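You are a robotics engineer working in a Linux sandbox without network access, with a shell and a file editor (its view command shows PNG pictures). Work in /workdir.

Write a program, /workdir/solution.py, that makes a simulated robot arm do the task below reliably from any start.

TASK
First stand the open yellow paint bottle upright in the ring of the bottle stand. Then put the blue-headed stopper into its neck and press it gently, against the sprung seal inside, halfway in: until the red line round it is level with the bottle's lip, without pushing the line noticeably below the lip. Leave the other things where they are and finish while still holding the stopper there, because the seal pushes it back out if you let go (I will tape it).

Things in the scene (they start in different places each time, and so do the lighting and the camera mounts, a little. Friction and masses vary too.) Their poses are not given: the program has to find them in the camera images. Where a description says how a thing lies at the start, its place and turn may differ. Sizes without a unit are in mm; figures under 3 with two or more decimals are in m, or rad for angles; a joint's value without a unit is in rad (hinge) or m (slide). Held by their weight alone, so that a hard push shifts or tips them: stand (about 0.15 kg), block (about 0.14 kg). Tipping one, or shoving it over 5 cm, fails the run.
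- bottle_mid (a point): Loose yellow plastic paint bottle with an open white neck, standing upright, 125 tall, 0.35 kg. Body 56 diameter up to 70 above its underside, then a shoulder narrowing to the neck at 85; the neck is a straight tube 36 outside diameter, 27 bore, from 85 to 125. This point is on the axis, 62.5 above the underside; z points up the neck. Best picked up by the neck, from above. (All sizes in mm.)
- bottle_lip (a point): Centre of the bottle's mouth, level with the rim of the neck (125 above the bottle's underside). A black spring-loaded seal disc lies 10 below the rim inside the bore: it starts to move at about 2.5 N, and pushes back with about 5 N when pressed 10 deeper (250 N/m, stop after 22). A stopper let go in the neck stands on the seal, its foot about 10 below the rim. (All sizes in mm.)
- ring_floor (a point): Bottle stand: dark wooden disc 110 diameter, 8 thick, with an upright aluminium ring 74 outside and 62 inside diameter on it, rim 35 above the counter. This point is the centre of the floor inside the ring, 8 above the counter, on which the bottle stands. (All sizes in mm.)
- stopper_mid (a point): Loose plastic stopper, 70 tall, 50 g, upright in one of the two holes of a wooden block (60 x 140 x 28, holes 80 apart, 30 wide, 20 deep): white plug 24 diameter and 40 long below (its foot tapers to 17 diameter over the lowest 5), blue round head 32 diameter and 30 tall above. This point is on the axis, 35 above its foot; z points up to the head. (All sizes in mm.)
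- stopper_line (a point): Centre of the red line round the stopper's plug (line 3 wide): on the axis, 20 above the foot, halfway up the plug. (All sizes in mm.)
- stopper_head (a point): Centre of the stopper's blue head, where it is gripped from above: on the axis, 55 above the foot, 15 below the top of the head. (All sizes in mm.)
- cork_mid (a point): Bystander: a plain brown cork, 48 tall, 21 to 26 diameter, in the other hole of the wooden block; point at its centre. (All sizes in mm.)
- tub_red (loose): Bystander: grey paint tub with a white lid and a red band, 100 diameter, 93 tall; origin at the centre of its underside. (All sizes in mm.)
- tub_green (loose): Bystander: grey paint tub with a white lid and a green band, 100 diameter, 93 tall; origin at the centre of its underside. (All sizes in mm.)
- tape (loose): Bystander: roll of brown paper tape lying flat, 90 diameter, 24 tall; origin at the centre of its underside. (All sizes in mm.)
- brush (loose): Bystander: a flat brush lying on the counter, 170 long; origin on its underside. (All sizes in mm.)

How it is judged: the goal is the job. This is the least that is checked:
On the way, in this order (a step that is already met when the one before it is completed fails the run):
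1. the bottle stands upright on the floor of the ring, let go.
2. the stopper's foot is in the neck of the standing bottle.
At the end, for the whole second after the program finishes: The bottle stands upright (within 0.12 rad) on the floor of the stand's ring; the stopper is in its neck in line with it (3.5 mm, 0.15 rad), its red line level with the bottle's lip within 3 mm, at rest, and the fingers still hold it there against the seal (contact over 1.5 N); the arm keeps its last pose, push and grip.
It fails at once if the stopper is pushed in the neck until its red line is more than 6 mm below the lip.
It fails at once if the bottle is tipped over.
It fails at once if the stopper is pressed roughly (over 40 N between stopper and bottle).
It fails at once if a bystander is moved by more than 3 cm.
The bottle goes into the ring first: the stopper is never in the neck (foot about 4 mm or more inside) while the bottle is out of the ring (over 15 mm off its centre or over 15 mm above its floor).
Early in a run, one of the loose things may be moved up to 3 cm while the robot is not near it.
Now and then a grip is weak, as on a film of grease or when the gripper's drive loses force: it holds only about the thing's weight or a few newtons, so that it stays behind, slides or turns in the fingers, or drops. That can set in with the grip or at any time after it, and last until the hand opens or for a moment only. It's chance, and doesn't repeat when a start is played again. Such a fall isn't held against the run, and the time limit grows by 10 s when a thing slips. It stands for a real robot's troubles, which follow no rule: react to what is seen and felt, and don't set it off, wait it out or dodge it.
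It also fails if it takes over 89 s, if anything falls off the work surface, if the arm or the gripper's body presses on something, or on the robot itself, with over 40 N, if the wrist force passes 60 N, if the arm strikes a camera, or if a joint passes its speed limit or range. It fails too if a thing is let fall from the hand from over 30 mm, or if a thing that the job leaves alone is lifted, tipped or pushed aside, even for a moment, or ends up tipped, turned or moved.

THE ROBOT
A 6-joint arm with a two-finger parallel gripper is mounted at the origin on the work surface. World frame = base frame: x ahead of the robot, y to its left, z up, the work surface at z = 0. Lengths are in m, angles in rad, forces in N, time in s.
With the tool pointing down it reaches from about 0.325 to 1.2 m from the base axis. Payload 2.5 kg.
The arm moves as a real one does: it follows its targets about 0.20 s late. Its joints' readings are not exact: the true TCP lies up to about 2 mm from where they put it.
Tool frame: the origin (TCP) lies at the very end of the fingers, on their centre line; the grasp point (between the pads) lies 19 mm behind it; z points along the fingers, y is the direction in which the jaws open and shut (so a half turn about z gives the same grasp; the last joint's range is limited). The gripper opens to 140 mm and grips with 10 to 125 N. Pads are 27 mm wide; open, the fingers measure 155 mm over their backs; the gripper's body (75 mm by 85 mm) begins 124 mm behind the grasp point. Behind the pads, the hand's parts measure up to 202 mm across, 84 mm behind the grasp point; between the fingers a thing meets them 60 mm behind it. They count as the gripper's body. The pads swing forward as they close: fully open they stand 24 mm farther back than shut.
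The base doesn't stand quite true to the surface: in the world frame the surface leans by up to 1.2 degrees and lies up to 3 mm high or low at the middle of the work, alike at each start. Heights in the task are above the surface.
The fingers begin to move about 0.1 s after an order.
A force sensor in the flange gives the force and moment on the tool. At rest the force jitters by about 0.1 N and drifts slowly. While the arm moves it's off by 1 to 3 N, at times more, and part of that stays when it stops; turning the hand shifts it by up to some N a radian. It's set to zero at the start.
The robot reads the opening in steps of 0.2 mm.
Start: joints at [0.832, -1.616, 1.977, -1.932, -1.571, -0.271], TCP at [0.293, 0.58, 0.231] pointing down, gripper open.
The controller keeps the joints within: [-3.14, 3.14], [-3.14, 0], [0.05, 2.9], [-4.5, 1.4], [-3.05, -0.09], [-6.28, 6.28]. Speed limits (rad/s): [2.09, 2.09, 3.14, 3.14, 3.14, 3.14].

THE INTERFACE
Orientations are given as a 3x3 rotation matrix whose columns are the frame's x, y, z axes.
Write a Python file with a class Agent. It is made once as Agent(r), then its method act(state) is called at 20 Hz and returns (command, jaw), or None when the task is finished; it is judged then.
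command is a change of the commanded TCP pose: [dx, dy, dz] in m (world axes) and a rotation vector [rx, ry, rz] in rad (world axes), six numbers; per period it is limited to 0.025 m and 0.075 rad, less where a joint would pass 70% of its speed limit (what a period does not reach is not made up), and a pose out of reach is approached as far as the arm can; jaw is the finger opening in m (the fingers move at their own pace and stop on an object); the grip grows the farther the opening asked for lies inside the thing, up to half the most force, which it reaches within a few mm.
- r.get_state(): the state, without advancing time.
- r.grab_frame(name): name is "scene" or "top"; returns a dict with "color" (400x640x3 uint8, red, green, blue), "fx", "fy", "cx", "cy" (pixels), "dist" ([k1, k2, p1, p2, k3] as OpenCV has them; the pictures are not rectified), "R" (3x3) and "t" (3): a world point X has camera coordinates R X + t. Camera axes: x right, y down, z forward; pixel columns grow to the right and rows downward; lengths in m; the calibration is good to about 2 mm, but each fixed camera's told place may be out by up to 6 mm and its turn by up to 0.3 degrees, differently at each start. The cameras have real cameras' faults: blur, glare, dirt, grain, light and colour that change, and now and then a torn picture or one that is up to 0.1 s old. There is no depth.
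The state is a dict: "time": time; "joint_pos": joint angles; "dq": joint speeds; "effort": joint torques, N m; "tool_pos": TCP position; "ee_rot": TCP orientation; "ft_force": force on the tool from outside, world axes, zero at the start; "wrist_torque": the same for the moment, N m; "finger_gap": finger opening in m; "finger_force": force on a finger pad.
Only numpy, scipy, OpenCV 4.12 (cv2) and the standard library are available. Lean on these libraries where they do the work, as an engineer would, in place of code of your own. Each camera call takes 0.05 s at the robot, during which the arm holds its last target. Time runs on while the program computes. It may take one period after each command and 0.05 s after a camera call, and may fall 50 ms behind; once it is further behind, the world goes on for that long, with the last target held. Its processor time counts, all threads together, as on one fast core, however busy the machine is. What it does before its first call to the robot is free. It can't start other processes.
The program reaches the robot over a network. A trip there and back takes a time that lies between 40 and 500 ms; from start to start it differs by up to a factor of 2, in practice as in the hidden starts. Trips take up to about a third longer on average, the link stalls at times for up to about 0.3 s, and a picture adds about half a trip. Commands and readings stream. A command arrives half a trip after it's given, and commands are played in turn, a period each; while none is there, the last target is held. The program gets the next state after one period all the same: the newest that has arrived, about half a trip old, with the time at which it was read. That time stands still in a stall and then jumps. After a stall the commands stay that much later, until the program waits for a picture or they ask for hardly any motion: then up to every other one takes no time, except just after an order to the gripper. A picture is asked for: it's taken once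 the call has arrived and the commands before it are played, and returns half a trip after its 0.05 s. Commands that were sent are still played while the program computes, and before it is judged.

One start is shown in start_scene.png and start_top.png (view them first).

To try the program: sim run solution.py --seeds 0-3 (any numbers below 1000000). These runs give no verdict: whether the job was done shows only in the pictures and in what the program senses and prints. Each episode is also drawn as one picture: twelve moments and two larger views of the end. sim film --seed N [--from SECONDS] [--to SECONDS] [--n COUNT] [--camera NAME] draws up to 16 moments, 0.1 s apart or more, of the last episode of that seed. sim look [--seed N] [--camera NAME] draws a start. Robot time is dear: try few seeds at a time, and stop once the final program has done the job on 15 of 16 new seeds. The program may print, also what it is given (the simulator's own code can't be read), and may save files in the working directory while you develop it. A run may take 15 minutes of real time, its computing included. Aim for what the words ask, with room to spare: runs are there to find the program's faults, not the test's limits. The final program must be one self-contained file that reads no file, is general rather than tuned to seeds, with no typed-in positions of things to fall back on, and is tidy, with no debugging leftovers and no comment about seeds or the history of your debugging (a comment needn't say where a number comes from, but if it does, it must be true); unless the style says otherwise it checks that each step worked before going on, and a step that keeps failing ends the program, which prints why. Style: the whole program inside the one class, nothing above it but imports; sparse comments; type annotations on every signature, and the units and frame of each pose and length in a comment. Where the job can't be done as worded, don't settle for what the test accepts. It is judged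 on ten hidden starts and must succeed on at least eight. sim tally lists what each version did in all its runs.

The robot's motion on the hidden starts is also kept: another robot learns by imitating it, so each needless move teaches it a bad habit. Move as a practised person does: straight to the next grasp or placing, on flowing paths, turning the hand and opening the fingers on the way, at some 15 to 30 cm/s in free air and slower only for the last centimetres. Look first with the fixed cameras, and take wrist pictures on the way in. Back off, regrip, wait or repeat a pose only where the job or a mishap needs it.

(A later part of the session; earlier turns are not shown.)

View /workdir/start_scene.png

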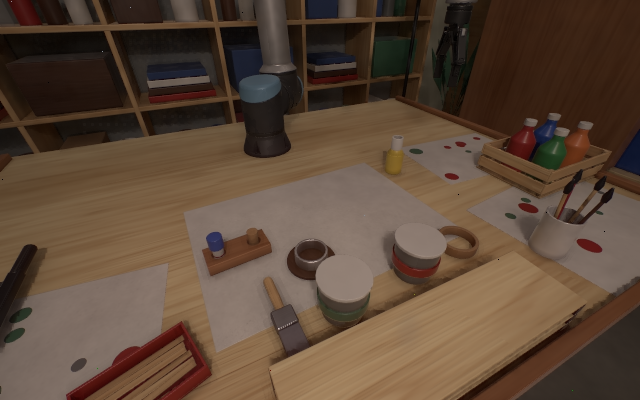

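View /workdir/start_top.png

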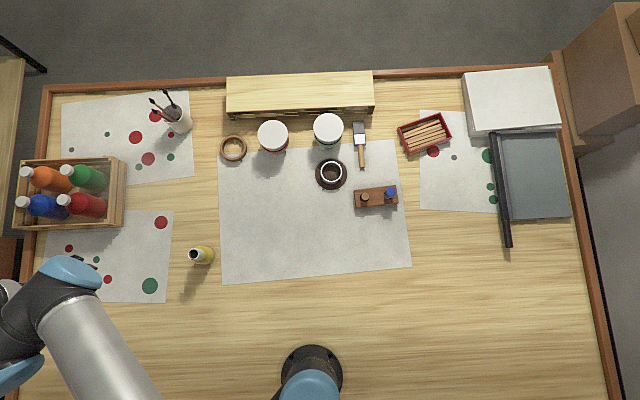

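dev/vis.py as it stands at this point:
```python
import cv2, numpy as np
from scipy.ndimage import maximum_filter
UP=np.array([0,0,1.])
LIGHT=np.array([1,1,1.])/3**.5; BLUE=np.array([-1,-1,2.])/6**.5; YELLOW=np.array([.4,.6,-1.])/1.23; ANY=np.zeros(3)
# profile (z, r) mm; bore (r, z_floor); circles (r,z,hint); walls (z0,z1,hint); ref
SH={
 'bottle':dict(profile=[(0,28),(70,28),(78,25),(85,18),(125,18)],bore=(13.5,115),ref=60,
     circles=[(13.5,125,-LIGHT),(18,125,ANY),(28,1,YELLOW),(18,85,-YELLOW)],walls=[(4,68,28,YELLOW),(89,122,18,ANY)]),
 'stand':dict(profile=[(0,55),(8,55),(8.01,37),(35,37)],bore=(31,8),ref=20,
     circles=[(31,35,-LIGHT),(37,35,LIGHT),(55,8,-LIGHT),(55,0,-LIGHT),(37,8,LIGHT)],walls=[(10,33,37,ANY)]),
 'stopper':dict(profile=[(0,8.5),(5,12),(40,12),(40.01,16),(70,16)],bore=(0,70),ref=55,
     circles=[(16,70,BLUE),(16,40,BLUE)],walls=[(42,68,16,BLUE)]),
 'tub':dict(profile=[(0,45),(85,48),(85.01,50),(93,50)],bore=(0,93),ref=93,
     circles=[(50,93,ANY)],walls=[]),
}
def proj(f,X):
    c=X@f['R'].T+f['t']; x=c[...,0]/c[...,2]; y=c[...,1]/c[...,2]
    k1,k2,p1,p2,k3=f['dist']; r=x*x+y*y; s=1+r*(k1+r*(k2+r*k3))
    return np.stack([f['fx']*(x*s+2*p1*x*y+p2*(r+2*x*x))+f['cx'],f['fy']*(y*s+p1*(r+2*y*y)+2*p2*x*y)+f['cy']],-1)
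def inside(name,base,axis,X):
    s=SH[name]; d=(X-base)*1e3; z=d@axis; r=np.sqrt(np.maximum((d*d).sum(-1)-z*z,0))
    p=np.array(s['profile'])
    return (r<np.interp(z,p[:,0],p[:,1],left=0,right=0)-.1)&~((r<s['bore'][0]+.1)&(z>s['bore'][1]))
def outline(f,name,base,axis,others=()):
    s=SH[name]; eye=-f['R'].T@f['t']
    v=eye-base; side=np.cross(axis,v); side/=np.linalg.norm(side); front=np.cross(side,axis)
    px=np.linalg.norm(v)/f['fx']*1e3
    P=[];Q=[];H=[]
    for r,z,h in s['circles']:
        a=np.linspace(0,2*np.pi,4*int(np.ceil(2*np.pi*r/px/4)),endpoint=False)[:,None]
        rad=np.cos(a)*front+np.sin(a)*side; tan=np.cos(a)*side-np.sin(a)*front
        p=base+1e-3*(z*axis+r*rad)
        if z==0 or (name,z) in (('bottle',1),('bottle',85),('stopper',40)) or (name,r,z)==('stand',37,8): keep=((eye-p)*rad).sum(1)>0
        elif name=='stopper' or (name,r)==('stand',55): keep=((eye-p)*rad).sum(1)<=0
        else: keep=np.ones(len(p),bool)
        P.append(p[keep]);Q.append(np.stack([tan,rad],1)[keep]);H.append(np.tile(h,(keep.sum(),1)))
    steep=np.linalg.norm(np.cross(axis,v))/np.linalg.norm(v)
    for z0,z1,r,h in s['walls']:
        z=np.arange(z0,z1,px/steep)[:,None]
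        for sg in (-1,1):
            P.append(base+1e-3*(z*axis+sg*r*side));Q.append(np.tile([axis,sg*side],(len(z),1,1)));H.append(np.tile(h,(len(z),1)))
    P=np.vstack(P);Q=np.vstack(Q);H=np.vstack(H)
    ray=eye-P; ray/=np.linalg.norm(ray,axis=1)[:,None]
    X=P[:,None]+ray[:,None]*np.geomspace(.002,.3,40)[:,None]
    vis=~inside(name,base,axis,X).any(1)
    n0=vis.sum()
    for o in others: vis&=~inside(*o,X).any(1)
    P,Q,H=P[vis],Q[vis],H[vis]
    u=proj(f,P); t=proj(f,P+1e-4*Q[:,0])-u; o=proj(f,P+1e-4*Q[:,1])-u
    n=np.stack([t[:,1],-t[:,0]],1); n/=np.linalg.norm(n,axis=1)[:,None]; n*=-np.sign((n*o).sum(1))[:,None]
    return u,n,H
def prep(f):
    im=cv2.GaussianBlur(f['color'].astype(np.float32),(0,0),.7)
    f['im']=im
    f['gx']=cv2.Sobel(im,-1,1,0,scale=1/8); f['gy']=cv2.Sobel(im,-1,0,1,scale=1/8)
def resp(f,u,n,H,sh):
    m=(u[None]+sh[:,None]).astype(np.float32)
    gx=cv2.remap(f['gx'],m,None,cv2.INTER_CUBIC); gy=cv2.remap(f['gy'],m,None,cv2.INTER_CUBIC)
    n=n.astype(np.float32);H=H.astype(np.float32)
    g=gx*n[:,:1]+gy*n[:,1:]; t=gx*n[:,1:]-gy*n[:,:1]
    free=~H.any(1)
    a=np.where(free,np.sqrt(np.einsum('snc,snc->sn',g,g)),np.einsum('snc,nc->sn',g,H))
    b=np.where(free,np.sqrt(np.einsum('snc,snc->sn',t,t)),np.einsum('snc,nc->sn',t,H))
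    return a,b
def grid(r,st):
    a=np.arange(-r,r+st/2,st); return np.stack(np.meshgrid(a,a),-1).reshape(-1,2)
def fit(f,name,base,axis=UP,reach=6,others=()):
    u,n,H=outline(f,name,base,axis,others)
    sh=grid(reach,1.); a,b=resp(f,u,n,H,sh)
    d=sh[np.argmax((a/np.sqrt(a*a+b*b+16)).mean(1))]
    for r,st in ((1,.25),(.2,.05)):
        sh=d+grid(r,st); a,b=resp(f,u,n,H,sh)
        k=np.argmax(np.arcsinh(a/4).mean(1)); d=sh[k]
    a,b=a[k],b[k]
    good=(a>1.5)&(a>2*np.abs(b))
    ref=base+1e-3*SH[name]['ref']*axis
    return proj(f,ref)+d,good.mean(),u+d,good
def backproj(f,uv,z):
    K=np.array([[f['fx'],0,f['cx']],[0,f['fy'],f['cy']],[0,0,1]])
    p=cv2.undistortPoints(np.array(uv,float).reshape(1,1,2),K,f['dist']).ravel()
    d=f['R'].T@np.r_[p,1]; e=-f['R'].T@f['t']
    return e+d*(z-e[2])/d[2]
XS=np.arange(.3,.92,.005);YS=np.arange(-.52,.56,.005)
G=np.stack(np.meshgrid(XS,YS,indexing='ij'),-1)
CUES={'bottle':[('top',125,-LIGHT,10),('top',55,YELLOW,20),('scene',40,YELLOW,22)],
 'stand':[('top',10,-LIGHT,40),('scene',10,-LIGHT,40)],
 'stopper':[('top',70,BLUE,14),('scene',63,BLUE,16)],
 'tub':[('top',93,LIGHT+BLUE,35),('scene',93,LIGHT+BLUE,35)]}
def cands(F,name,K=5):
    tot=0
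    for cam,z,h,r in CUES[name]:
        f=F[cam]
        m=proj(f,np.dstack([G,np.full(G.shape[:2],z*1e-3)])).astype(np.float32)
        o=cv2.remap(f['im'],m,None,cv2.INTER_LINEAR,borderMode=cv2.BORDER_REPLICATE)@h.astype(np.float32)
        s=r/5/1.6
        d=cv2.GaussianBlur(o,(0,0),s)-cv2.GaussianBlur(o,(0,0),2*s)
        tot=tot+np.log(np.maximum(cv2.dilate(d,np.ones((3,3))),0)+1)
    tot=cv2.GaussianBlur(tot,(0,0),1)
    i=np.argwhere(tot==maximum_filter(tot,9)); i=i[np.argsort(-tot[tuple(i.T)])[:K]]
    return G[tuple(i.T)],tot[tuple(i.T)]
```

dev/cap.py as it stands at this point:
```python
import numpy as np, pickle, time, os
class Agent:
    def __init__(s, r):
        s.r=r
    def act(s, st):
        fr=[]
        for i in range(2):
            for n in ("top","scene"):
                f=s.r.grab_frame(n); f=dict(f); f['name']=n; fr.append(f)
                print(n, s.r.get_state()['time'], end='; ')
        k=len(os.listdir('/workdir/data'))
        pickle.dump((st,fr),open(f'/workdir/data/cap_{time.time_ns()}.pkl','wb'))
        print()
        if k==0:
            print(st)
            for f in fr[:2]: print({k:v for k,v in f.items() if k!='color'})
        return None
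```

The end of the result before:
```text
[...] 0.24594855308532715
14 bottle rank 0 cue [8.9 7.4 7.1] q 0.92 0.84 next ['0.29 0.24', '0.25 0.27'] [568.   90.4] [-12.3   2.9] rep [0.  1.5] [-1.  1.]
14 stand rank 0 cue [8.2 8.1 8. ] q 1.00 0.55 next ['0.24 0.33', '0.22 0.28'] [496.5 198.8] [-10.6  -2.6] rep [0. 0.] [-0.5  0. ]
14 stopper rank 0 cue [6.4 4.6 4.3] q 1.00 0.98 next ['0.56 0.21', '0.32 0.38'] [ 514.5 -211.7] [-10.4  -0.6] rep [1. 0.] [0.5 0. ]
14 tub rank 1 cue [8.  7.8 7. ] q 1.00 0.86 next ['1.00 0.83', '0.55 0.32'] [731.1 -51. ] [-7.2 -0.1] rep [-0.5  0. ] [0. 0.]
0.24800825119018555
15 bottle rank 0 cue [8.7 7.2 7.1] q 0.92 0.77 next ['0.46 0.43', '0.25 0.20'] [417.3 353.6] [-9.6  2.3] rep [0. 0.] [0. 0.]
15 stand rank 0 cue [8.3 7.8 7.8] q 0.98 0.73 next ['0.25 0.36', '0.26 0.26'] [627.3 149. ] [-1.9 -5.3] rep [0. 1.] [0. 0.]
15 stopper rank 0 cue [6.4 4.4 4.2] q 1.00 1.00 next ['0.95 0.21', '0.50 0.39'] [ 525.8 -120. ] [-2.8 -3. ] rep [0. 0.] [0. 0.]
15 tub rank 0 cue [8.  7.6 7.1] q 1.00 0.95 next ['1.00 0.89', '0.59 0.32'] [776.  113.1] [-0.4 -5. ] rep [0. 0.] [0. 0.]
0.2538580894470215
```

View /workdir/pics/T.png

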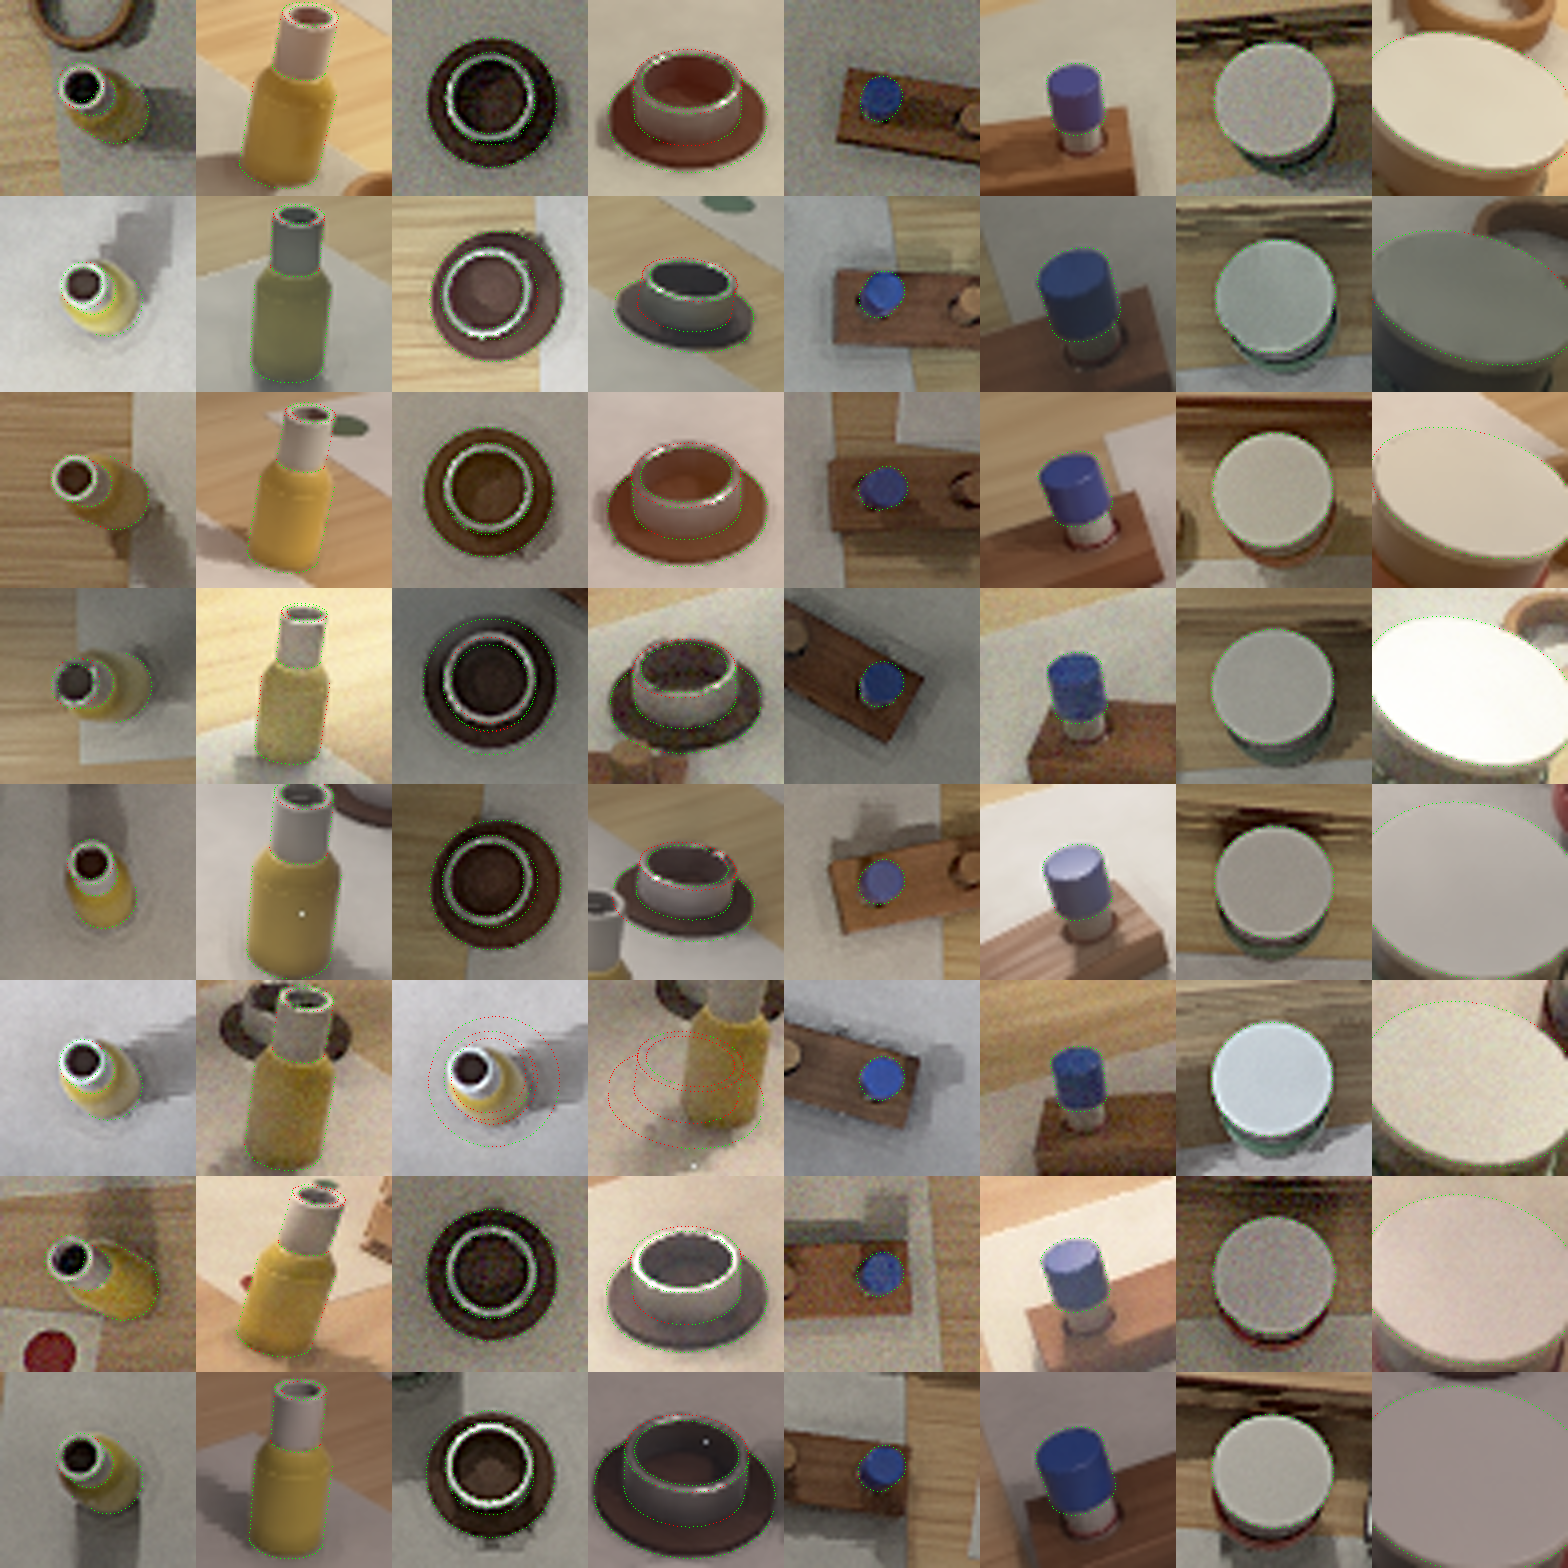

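```bash
cd /workdir; cat > dev/t2.py <<'E'
import sys; sys.path.insert(0,'/workdir/dev')
from vis import *
import vis,pickle,glob,time
from scipy.optimize import least_squares
np.set_printoptions(precision=2,suppress=True,linewidth=200)
CUES['stand']=[('top',10,-LIGHT,40)]
fs=sorted(glob.glob('/workdir/data/cap*.pkl'))
PL=[];RS=[]
for j,fn in enumerate(fs):
    st,fr=pickle.load(open(fn,'rb'))
    F={'top':fr[0],'scene':fr[1]}
    for f in fr: prep(f)
    obs=[]
    for name in SH:
        c,s=cands(F,name,8); res=[]
        for p,sc in zip(c,s):
            base=np.r_[p,.008 if name=='stopper' else 0]
            r=fit(F['top'],name,base); z=base[2]+SH[name]['ref']*1e-3
            base[:2]=backproj(F['top'],r[0],z)[:2]
            r=[fit(F[k],name,base,reach=9) for k in F]
            res.append((r[0][1]+r[1][1],base,r,z))
        o=np.argsort([-r[0] for r in res])
        for k in o[:2 if name=='tub' else 1]: obs.append((name,)+res[k][1:])
    def rs(x):
        out=[x[0:3]/3,x[3:6]/.12,x[6:9]/3,x[9:12]/.12,x[12:15]/[4,.8,.8]];e=[]
        for i,k in enumerate(F):
            f=dict(F[k]); eye=-f['R'].T@f['t']+x[6*i:6*i+3]*1e-3; f['R']=f['R']@cv2.Rodrigues(np.radians(x[6*i+3:6*i+6]))[0]; f['t']=-f['R']@eye
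            n=np.r_[-np.radians(x[13:15]),1]
            for m,(name,base,r,z) in enumerate(obs):
                p=base[:2]+x[15+2*m:17+2*m]*1e-3
                P=np.r_[p,x[12]*1e-3-n[:2]@(p-[.55,0])]+z*n
                e.append((proj(f,P)-r[i][0])/.15)
        return np.concatenate(out+e)
    s=least_squares(rs,np.zeros(25),loss='soft_l1',f_scale=2)
    print(j,'plane',s.x[12:15],'cams',s.x[:12].round(1),'res',(s.fun[25:]*.15).round(1),[round(o[2][1][1],2) for o in obs]);PL.append(s.x[12:15]);RS.append(s.fun[25:]*.15)
print(np.mean(PL,0),np.std(PL,0)); print(np.median(RS,0))
E
python3 dev/t2.py
```

```text
0 plane [ 3.24 -0.49  0.84] cams [-2.3 -0.3 -1.7 -0.  -0.1  0.1  2.3  0.3 -0.   0.   0.  -0. ] res [ 0.   0.1  0.  -0.1 -0.1  0.1  0.1  0.  -0.  -0. ] [np.float64(0.84), np.float64(0.75), np.float64(1.0), np.float64(0.88), np.float64(0.88)]
1 plane [-0.69 -0.62  0.37] cams [ 1.5 -1.8  1.1  0.2  0.1 -0.1 -1.5  1.8 -0.7 -0.1 -0.   0.1] res [-0.2  0.2  0.2 -0.2  0.   0.   0.   0.1 -0.  -0.1] [np.float64(0.81), np.float64(0.68), np.float64(1.0), np.float64(0.89), np.float64(0.86)]
2 plane [ 1.63 -0.54  0.39] cams [-1.   1.6 -2.4 -0.  -0.  -0.   1.  -1.6  1.3  0.  -0.  -0. ] res [ 0.   0.1 -0.  -0.2 -0.   0.1  0.   0.1 -0.  -0.1] [np.float64(0.82), np.float64(0.75), np.float64(1.0), np.float64(0.9), np.float64(0.88)]
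3 plane [ 7.87 -0.72  0.82] cams [-0.9 -1.5 -0.1  0.  -0.   0.   0.8  1.6 -3.6  0.   0.1  0. ] res [-0.   0.1  0.  -0.3  0.   0.1 -0.   0.   0.  -0. ] [np.float64(0.73), np.float64(0.76), np.float64(1.0), np.float64(0.99), np.float64(0.96)]
4 plane [ 3.52 -0.45  0.36] cams [ 1.   0.7  1.6  0.   0.1 -0.2 -1.  -0.7 -4.  -0.   0.   0.2] res [ 0.   0.5  0.1 -0.2  0.  -0.  -0.1 -0.1 -0.  -0. ] [np.float64(0.88), np.float64(0.67), np.float64(0.98), np.float64(0.97), np.float64(0.89)]
5 plane [ 1.55 -0.82  0.39] cams [ 0.9  0.4  1.4  0.   0.1 -0.3 -0.9 -0.4 -2.4 -0.   0.   0.2] res [-0.2 -0.   0.5  0.  -0.   0.   0.  -0.  -0.1  0. ] [np.float64(0.84), np.float64(0.56), np.float64(1.0), np.float64(0.97), np.float64(0.89)]
6 plane [ 1.89 -0.6   0.48] cams [ 0.4  0.8  0.6 -0.   0.  -0.  -0.5 -0.8 -1.7  0.   0.   0. ] res [ 0.   0.   0.  -0.  -0.   0.   0.   0.  -0.1 -0. ] [np.float64(0.68), np.float64(0.84), np.float64(1.0), np.float64(0.99), np.float64(0.89)]
7 plane [ 0.61 -0.76  0.31] cams [-0.2  0.8  1.5 -0.1 -0.   0.2  0.2 -0.8 -1.9  0.1  0.1 -0.2] res [-0.2  0.   0.2  0.1 -0.  -0.   0.   0.  -0.  -0.1] [np.float64(0.89), np.float64(0.77), np.float64(1.0), np.float64(0.97), np.float64(0.87)]
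8 plane [ 4.62 -0.47  0.76] cams [-4.   0.3 -2.2  0.  -0.1 -0.1  4.  -0.2 -0.2 -0.  -0.   0.1] res [ 0.4  0.  -0.2  0.  -0.  -0.  -0.2 -0.   0.2  0. ] [np.float64(0.6), np.float64(0.8), np.float64(1.0), np.float64(0.84), np.float64(0.75)]
9 plane [ 1.88 -0.47  0.47] cams [ 0.4  2.   0.7 -0.   0.  -0.2 -0.4 -2.  -1.9  0.   0.   0.1] res [ 0.2  0.1  0.1 -0.1 -0.   0.  -0.1 -0.1 -0.2  0. ] [np.float64(0.74), np.float64(0.74), np.float64(1.0), np.float64(1.0), np.float64(1.0)]
10 plane [-0.63 -0.52  0.29] cams [ 0.3  1.4 -1.6 -0.   0.  -0.1 -0.3 -1.4  2.  -0.  -0.   0. ] res [ 0.   0.2 -0.1 -0.3  0.   0.1 -0.1  0.   0.1 -0.1] [np.float64(0.81), np.float64(0.79), np.float64(0.96), np.float64(0.94), np.float64(0.9)]
11 plane [ 0.9  -0.74  0.17] cams [ 0.6 -0.8 -0.3  0.   0.  -0.  -0.6  0.8 -0.2 -0.  -0.   0.1] res [ 0.1  0.6 -0.  -0.3 -0.  -0.1  0.  -0.  -0.   0. ] [np.float64(0.83), np.float64(0.74), np.float64(1.0), np.float64(0.89), np.float64(0.88)]
12 plane [-1.15 -1.11 -0.02] cams [-0.7  0.2 -1.8  0.   0.  -0.1  0.7 -0.2  2.6 -0.1 -0.   0.1] res [ 0.1  0.  -0.  -0.1 -0.   0.1  0.  -0.1 -0.   0.1] [np.float64(0.81), np.float64(0.79), np.float64(1.0), np.float64(0.96), np.float64(0.71)]
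13 plane [ 0.69 -0.7   0.46] cams [-0.9 -0.8  0.6  0.  -0.   0.   0.9  0.8 -1.   0.   0.   0. ] res [ 0.  -0.   0.   0.1 -0.   0.   0.1 -0.1 -0.1  0.1] [np.float64(0.86), np.float64(0.6), np.float64(1.0), np.float64(0.87), np.float64(0.78)]
14 plane [ 2.61 -0.42  0.83] cams [-2.3 -1.5 -0.3 -0.  -0.1  0.4  2.3  1.5 -1.1  0.1  0.1 -0.2] res [ 0.  -0.2 -0.2  0.2 -0.   0.   0.1 -0.   0.   0. ] [np.float64(0.85), np.float64(0.46), np.float64(0.98), np.float64(0.9), np.float64(0.82)]
15 plane [ 0.5  -0.88  0.44] cams [-0.9 -0.9 -0.3  0.1 -0.   0.   0.8  0.9 -0.  -0.   0.   0. ] res [-0.  -0.   0.1 -0.  -0.1  0.1 -0.1  0.1  0.1 -0.2] [np.float64(0.76), np.float64(0.71), np.float64(1.0), np.float64(0.95), np.float64(0.93)]
[ 1.82 -0.64  0.46] [2.19 0.18 0.24]
[ 0.03  0.05  0.02 -0.08 -0.02  0.02  0.01 -0.   -0.03 -0.01]
```

```bash
cd /workdir; cat > solution.py <<'E'
from typing import Any, Callable, Iterator, Optional, Sequence

import cv2
import numpy as np
from scipy.ndimage import maximum_filter
from scipy.spatial.transform import Rotation


class Agent:
    DT = 0.05
    UP = np.array([0.0, 0.0, 1.0])
    LIGHT = np.array([0.58, 0.58, 0.58])
    BLUE = np.array([-0.41, -0.41, 0.82])
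    YELLOW = np.array([0.33, 0.49, -0.81])
    ANY = np.zeros(3)

    TUB = dict(profile=[(0, 46), (85, 48), (85.01, 50), (93, 50)], bore=(0, 93), mark=93, rest=0,
               circles=[(50, 93, ANY, 0)], walls=[],
               cues=[("top", 93, LIGHT + BLUE, 35), ("scene", 93, LIGHT + BLUE, 35)])
    SHAPES = {
        "bottle": dict(profile=[(0, 28), (70, 28), (78, 25), (85, 18), (125, 18)], bore=(13.5, 115), mark=70, rest=0,
                       circles=[(13.5, 125, -LIGHT, 0), (18, 125, ANY, 0), (28, 1, YELLOW, 1), (18, 85, -YELLOW, 1)],
                       walls=[(4, 68, 28, YELLOW), (89, 122, 18, ANY)],
                       cues=[("top", 125, -LIGHT, 10), ("top", 55, YELLOW, 20), ("scene", 50, YELLOW, 22)]),
        "stand": dict(profile=[(0, 55), (8, 55), (8.01, 37), (35, 37)], bore=(31, 8), mark=20, rest=0,
                      circles=[(31, 35, -LIGHT, 0), (37, 35, LIGHT, 0), (55, 8, -LIGHT, -1), (55, 0, -LIGHT, 1),
                               (37, 8, LIGHT, 1)],
                      walls=[(10, 33, 37, ANY)], cues=[("top", 10, -LIGHT, 40)]),
        "stopper": dict(profile=[(0, 8.5), (5, 12), (40, 12), (40.01, 16), (70, 16)], bore=(0, 70), mark=55, rest=8,
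                        circles=[(16, 70, BLUE, -1), (16, 40, BLUE, 1)], walls=[(42, 68, 16, BLUE)],
                        cues=[("top", 62, BLUE, 14), ("scene", 55, BLUE, 16)]),
        "tub": TUB, "other tub": TUB,
    }
    SLOT = {"top": slice(0, 6), "scene": slice(6, 12), "surface": slice(12, 15), "bottle": slice(15, 18),
            "stand": slice(18, 21), "stopper": slice(21, 24), "tub": slice(24, 27), "other tub": slice(27, 30)}
    MIDDLE = np.array([0.55, 0.0])

    class Failure(Exception):
        pass

    def __init__(self, r: Any) -> None:
        cv2.setNumThreads(1)
        self.r = r
        self.x = np.zeros(30)
        self.cov = np.diag(np.r_[([0.003] * 3 + [0.002] * 3) * 2, 0.003, 0.014, 0.014, [0.05] * 15] ** 2)
        self.cells = np.stack(np.mgrid[0.3:0.92:0.005, -0.52:0.56:0.005], -1)
        self.frames = {}
        self.held = None
        self.steps = self.job()

    def act(self, state: dict) -> Optional[tuple]:
        self.state = state
        try:
            return next(self.steps, None)
        except self.Failure as why:
            print(f"Stopped: {why}")
            return None

    # ---- estimate
    def at(self, name, x=None):
        return (self.x if x is None else x)[self.SLOT[name]].copy()

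    def normal(self, x=None):
        n = np.r_[-self.at("surface", x)[1:], 1.0]
        return n / np.linalg.norm(n)

    def height(self, p, x=None):
        s = self.at("surface", x)
        return p[2] - s[0] - s[1:] @ (p[:2] - self.MIDDLE)

    def camera(self, frame, x=None):
        error = self.at(frame["name"], x)
        rot = frame["R"] @ cv2.Rodrigues(error[3:])[0]
        return rot, error[:3] - frame["R"].T @ frame["t"]

    def project(self, frame, points, x=None):
        rot, eye = self.camera(frame, x)
        c = (points - eye) @ rot.T
        a, b = c[..., 0] / c[..., 2], c[..., 1] / c[..., 2]
        k1, k2, p1, p2, k3 = frame["dist"]
        r = a * a + b * b
        s = 1 + r * (k1 + r * (k2 + r * k3))
        return np.stack([frame["fx"] * (a * s + 2 * p1 * a * b + p2 * (r + 2 * a * a)) + frame["cx"],
                         frame["fy"] * (b * s + 2 * p2 * a * b + p1 * (r + 2 * b * b)) + frame["cy"]], -1)

    def fuse(self, residual, sigma, gate=np.inf):
        e = np.atleast_1d(residual(self.x))
        jac = np.array([np.atleast_1d(residual(self.x + d)) - e for d in 1e-6 * np.eye(len(self.x))]).T / 1e-6
        inv = np.linalg.inv(jac @ self.cov @ jac.T + sigma ** 2 * np.eye(len(e)))
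        self.note("fuse", e.round(4), round(float(np.sqrt(e @ inv @ e)), 1))
        if e @ inv @ e > gate ** 2:
            return False
        gain = self.cov @ jac.T @ inv
        self.x = self.x - gain @ e
        self.cov = self.cov - gain @ jac @ self.cov
        self.cov = (self.cov + self.cov.T) / 2
        return True

    def note(self, *a):
        pass

    def loosen(self, name, sigma, axes):
        axes = np.atleast_2d(axes)
        self.cov[self.SLOT[name], self.SLOT[name]] += sigma ** 2 * axes.T @ axes

    def rests(self, name, height):
        self.fuse(lambda x: self.height(self.at(name, x), x) - height, 0.0003)

    def sighted(self, frame, name, pixel, gate=np.inf):
        mark = 1e-3 * self.SHAPES[name]["mark"]
        return self.fuse(lambda x: self.project(frame, self.at(name, x) + mark * self.normal(x), x) - pixel, 0.2, gate)

    # ---- vision
    def grab(self, name):
        frame = dict(self.r.grab_frame(name), name=name)
        self.state = self.r.get_state()
        frame["image"] = cv2.GaussianBlur(frame["color"].astype(np.float32), (0, 0), 0.7)
        frame["slopes"] = [cv2.Sobel(frame["image"], -1, i, 1 - i, scale=1 / 8) for i in (1, 0)]
        self.frames[name] = frame
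        return frame

    def inside(self, name, base, points):
        shape = self.SHAPES[name]
        d = 1e3 * (points - base)
        z = d @ self.normal()
        r = np.sqrt(np.maximum((d * d).sum(-1) - z * z, 0))
        outer = np.interp(z, *np.transpose(shape["profile"]), left=0, right=0)
        return (r < outer - 0.1) & ((r > shape["bore"][0] + 0.1) | (z < shape["bore"][1]))

    def outline(self, frame, name, base, others):
        shape, axis, eye = self.SHAPES[name], self.normal(), self.camera(frame)[1]
        view = eye - base
        side = np.cross(axis, view)
        steep = np.linalg.norm(side) / np.linalg.norm(view)
        side /= np.linalg.norm(side)
        front = np.cross(side, axis)
        step = 1e3 * np.linalg.norm(view) / frame["fx"]
        rows = []
        for r, z, tint, facing in shape["circles"]:
            a = np.linspace(0, 2 * np.pi, 4 * int(np.pi * r / step / 2 + 1), endpoint=False)[:, None]
            out, along = np.cos(a) * front + np.sin(a) * side, np.cos(a) * side - np.sin(a) * front
            p = base + 1e-3 * (z * axis + r * out)
            rows.append(np.stack(np.broadcast_arrays(p, along, out, tint), 1)[facing * ((eye - p) * out).sum(1) >= 0])
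        for z0, z1, r, tint in shape["walls"]:
            z = np.arange(z0, z1, step / steep)[:, None]
            for out in (side, -side):
                rows.append(np.stack(np.broadcast_arrays(base + 1e-3 * (z * axis + r * out), axis, out, tint), 1))
        rows = np.vstack(rows)
        rays = rows[:, :1] + (eye - rows[:, :1]) / np.linalg.norm(view) * np.geomspace(0.002, 0.3, 40)[:, None]
        hidden = self.inside(name, base, rays).any(1)
        for other in others:
            hidden |= self.inside(other, self.at(other), rays).any(1)
        p, along, out, tint = rows[~hidden].transpose(1, 0, 2)
        pixels = self.project(frame, p)
        normals = (self.project(frame, p + 1e-4 * along) - pixels)[:, ::-1] * [1, -1]
        inward = pixels - self.project(frame, p + 1e-4 * out)
        normals *= (np.sign((normals * inward).sum(1)) / np.linalg.norm(normals, axis=1))[:, None]
        return pixels, normals.astype(np.float32), tint.astype(np.float32)

    def match(self, frame, name, base, reach, others=()):
        pixels, normals, tint = self.outline(frame, name, base, others)
        if len(pixels) < 15:
            return np.zeros(2), 0.0
        free = ~tint.any(1)
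        span = np.ceil(reach * frame["fx"] / np.linalg.norm(self.camera(frame)[1] - base))
        shift = np.zeros(2)
        for half, step in ((span, 1.0), (1.0, 0.25), (0.2, 0.05)):
            shifts = shift + np.mgrid[-half:half + step / 2:step, -half:half + step / 2:step].reshape(2, -1).T
            where = (pixels + shifts[:, None]).astype(np.float32)
            gx, gy = (cv2.remap(g, where, None, cv2.INTER_LINEAR if step == 1 else cv2.INTER_CUBIC)
                      for g in frame["slopes"])
            across, along = (np.where(free, np.sqrt(np.einsum("snc,snc->sn", g, g)), np.einsum("snc,nc->sn", g, tint))
                             for g in (gx * normals[:, :1] + gy * normals[:, 1:], gx * normals[:, 1:] - gy * normals[:, :1]))
            score = across / np.sqrt(across ** 2 + along ** 2 + 16) if step == 1 else np.arcsinh(across / 4)
            best = np.argmax(score.mean(1))
            shift = shifts[best]
        quality = np.mean((across[best] > 1.5) & (across[best] > 2 * np.abs(along[best])))
        self.note("match", frame, name, pixels + shift, shift, quality)
        return self.project(frame, base + 1e-3 * self.SHAPES[name]["mark"] * self.normal()) + shift, float(quality)

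    def candidates(self, name):
        shape, votes = self.SHAPES[name], 0.0
        for camera, z, tint, radius in shape["cues"]:
            frame = self.frames[camera]
            points = np.dstack([self.cells, np.full(self.cells.shape[:2], 1e-3 * (z + shape["rest"]))])
            plan = cv2.remap(frame["image"], self.project(frame, points).astype(np.float32), None, cv2.INTER_LINEAR,
                             borderMode=cv2.BORDER_REPLICATE) @ tint.astype(np.float32)
            blobs = cv2.GaussianBlur(plan, (0, 0), radius / 8) - cv2.GaussianBlur(plan, (0, 0), radius / 4)
            votes = votes + np.log1p(np.maximum(cv2.dilate(blobs, np.ones((3, 3))), 0))
        votes = cv2.GaussianBlur(votes, (0, 0), 1)
        peaks = votes == maximum_filter(votes, 9)
        return [np.r_[xy, 1e-3 * shape["rest"]] for xy in self.cells[peaks][np.argsort(-votes[peaks])[:10]]]

    def survey(self):
        top, scene = self.grab("top"), self.grab("scene")
        found = []
        for name, shape in self.SHAPES.items():
            for base in self.candidates(name):
                if any(np.linalg.norm((base - self.at(o))[:2]) < 0.05 for o in found):
                    continue
                pixel, quality = self.match(top, name, base, 0.02)
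                if quality > 0.7 and self.match(scene, name, base, 0.025)[1] > (0.0 if name == "stand" else 0.5):
                    break
            else:
                raise self.Failure(f"cannot find the {name}")
            self.x[self.SLOT[name]] = base
            self.rests(name, 1e-3 * shape["rest"])
            self.sighted(top, name, pixel)
            found.append(name)
        places = self.x.copy()
        for _ in range(2):
            sights = [(f, n, *self.match(f, n, self.at(n), 0.02, [o for o in found if o != n]))
                      for n in found for f in (top, scene)]
            self.x[:15] = 0
            self.cov = np.diag(np.r_[([0.003] * 3 + [0.002] * 3) * 2, 0.003, 0.014, 0.014, [0.05] * 15] ** 2)
            for name in found:
                self.rests(name, 1e-3 * self.SHAPES[name]["rest"])
            for frame, name, pixel, quality in sights:
                if quality > 0.5:
                    self.sighted(frame, name, pixel, 5)

    def look(self, frame, name, reach):
        pixel, quality = self.match(frame, name, self.at(name), reach, [o for o in self.SHAPES if o != name])
        return pixel if quality > 0.45 else None

    # ---- motion
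    def step(self, pos=None, rot=None):
        pos = self.pos if pos is None else pos
        rot = self.rot if rot is None else rot
        command = np.r_[pos - self.pos, (rot * self.rot.inv()).as_rotvec()]
        if self.held:
            offset = self.at(self.held) - self.pos
            self.x[self.SLOT[self.held]] = pos + (rot * self.rot.inv()).apply(offset)
        self.pos, self.rot = pos, rot
        return command, self.jaw

    def move(self, points, speed=0.27, rot=None, end_speed=0.0):
        corners = [self.pos, *points]
        path = [self.pos]
        t = np.linspace(0, 1, 12)[:, None]
        for a, b, c in zip(corners, corners[1:], corners[2:]):
            p, q = (b + (e - b) * min(0.5, 0.04 / (np.linalg.norm(e - b) + 1e-9)) for e in (a, c))
            path.extend((1 - t) ** 2 * p + 2 * t * (1 - t) * b + t ** 2 * q)
        path = np.array(path + [corners[-1]])
        along = np.r_[0, np.cumsum(np.linalg.norm(np.diff(path, axis=0), axis=1))]
        start = self.rot
        turn = np.zeros(3) if rot is None else (rot * start.inv()).as_rotvec()
        speed = min(speed, 0.8 * along[-1] / (np.linalg.norm(turn) + 1e-9))
        s = v = 0.0
        while s < along[-1]:
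            v = min(speed, v + 0.6 * self.DT, max(np.sqrt(end_speed ** 2 + 2 * 0.4 * (along[-1] - s)) - 0.01, 0.01))
            s = min(s + v * self.DT, along[-1])
            share = s / along[-1]
            yield self.step(np.array([np.interp(s, along, c) for c in path.T]),
                            Rotation.from_rotvec(turn * share ** 2 * (3 - 2 * share)) * start)

    def wait(self, n):
        for _ in range(n):
            yield self.step()

    def settle(self):
        for _ in range(30):
            if np.linalg.norm(self.state["tool_pos"] - self.pos) < 0.0005:
                return
            yield self.step()

    def facing(self, p):
        z = -self.normal()
        y = np.cross(z, self.camera(self.frames["scene"])[1] - p)
        y /= np.linalg.norm(y)
        if y @ self.rot.as_matrix()[:, 1] < -0.3:
            y = -y
        return Rotation.from_matrix(np.column_stack([np.cross(y, z), y, z]))

    def grasp(self, name, width):
        self.jaw = width - 0.006
        for _ in range(60):
            yield self.step()
            if self.state["finger_force"] > 5 and self.state["finger_gap"] < width + 0.003:
                break
        yield from self.wait(6)
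        y = self.rot.as_matrix()[:, 1]
        self.loosen(name, 0.01, y)
        pos = self.pos.copy()
        self.fuse(lambda x: y @ (self.at(name, x) - pos), 0.0005)
        self.loosen(name, 0.0007, np.eye(3))
        self.held = name

    def touch(self, depth, speed, force):
        base = self.state["ft_force"][2]
        for _ in range(int(depth / speed / self.DT)):
            yield self.step(self.pos - speed * self.DT * self.normal())
            if self.state["ft_force"][2] - base > force:
                return True
        return False

    def job(self):
        self.pos, self.rot = np.array(self.state["tool_pos"]), Rotation.from_matrix(self.state["ee_rot"])
        self.jaw = 0.07
        self.survey()
        up = self.normal()
        yield from self.move([self.at("bottle") + 0.155 * up], rot=self.facing((self.at("bottle") + self.at("stand")) / 2))
        yield from self.settle()
        for c in ("scene", "top"):
            f = self.grab(c)
            p = self.look(f, "bottle", 0.04)
            if c == "scene" and p is not None and not self.sighted(f, "bottle", p, 4):
                self.loosen("bottle", 0.03, self.rot.as_matrix().T[:2])
                self.sighted(f, "bottle", p)
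        yield from self.move([self.at("bottle") + 0.092 * up], 0.12)
        yield from self.settle()
        yield from self.grasp("bottle", 0.036)
        self.look(self.grab("scene"), "bottle", 0.01)
        goal = self.pos + self.at("stand") - self.at("bottle")
        yield from self.move([self.pos + 0.075 * up, goal + 0.075 * up, goal + 0.05 * up])
        yield from self.settle()
        for c in ("scene", "top"):
            f = self.grab(c)
            for n in ("bottle", "stand"):
                p = self.look(f, n, 0.015)
                if c == "scene" and p is not None:
                    self.sighted(f, n, p, 5)
        goal = self.pos + self.at("stand") - self.at("bottle")
        yield from self.move([goal + 0.04 * up], 0.05)
        yield from self.touch(0.04, 0.01, 4)
        yield from self.wait(15)
        self.jaw, self.held = 0.065, None
        yield from self.wait(15)
        self.loosen("bottle", 0.001, np.eye(3))
        self.rests("bottle", 0.008)
        goal = self.at("stopper")
        yield from self.move([self.pos + 0.075 * up, goal + 0.16 * up, goal + 0.09 * up], rot=self.facing(goal))
        yield from self.settle()
        for c in ("scene", "top"):
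            f = self.grab(c)
            for n in ("bottle", "stopper"):
                p = self.look(f, n, 0.035)
                if c == "scene" and p is not None and not self.sighted(f, n, p, 4):
                    self.loosen(n, 0.03, self.rot.as_matrix().T[:2])
                    self.sighted(f, n, p)
        yield from self.move([self.at("stopper") + 0.040 * up], 0.12)
        yield from self.settle()
        yield from self.grasp("stopper", 0.032)
        self.look(self.grab("scene"), "stopper", 0.01)
        goal = self.pos + self.at("bottle") - self.at("stopper") + 0.125 * up
        yield from self.move([self.pos + 0.15 * up, goal + 0.035 * up, goal + 0.012 * up], rot=self.facing(goal))
        yield from self.settle()
        for c in ("scene", "top"):
            f = self.grab(c)
            for n in ("bottle", "stopper"):
                p = self.look(f, n, 0.015)
                if c == "scene" and p is not None:
                    self.sighted(f, n, p, 5)
        goal = self.pos + self.at("bottle") - self.at("stopper") + 0.125 * up
        yield from self.move([goal + 0.004 * up], 0.05)
        yield from self.touch(0.023, 0.008, 10)
        yield from self.wait(20)
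        f = self.grab("scene")
        self.look(f, "bottle", 0.01)
        self.look(f, "stopper", 0.01)
E
cat > dev/mk.sh <<'E'
#!/bin/bash
# solution + logging wrapper -> dev/run.py
cd /workdir; sed 's/^class Agent:/class Base:/' solution.py > dev/run.py; cat dev/wrap.py >> dev/run.py
E
chmod +x dev/mk.sh
cat > dev/wrap.py <<'E'

import pickle, time as _time
class Agent(Base):
    def __init__(s, r):
        s.L=dict(st=[],notes=[],frames=[]); super().__init__(r)
    def note(s,*a):
        if a[0]=='match': a=(a[0],a[1]['idx'])+a[2:]
        s.L['notes'].append((s.state['time'],)+a)
    def grab(s,name):
        f=super().grab(name); f['idx']=len(s.L['frames'])
        s.L['frames'].append(dict({k:v for k,v in f.items() if k not in('image','slopes')},state=s.state,x=s.x.copy(),cov=s.cov.copy(),pos=s.pos.copy()))
        return f
    def act(s,st):
        try: o=super().act(st)
        except Exception:
            import traceback; traceback.print_exc(file=__import__('sys').stdout); o=None
        s.L['st'].append(dict(st,pos=s.pos.copy(),jaw=s.jaw,x=s.x.copy()))
        if o is None:
            fn='/workdir/data/log_%d.pkl'%(_time.time_ns()//1000%10**10); pickle.dump(s.L,open(fn,'wb')); print('LOG',fn)
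        return o
E
dev/mk.sh; sim run dev/run.py --seeds 0-1
```

```text
seed 0: ran (25.06 s, 0.16 s of it while the program computed)
  peaks (forces smoothed over 0.04 s; joint_speed as a share of its limit): {'wrist_N': 9.66, 'joint_speed': 0.33}
  printed:
    LOG /workdir/data/log_4703384653.pkl
seed 1: stopped at 5.14 s: the force at the wrist passed 60 N (5.14 s, 0.31 s of it while the program computed)
  peaks (forces smoothed over 0.04 s; joint_speed as a share of its limit): {'wrist_N': 71.25, 'joint_speed': 0.24}
seed 0 drawn, picture: /workdir/pics/film_18_0.png
seed 1 drawn, picture: /workdir/pics/film_18_1.png
2 run
```

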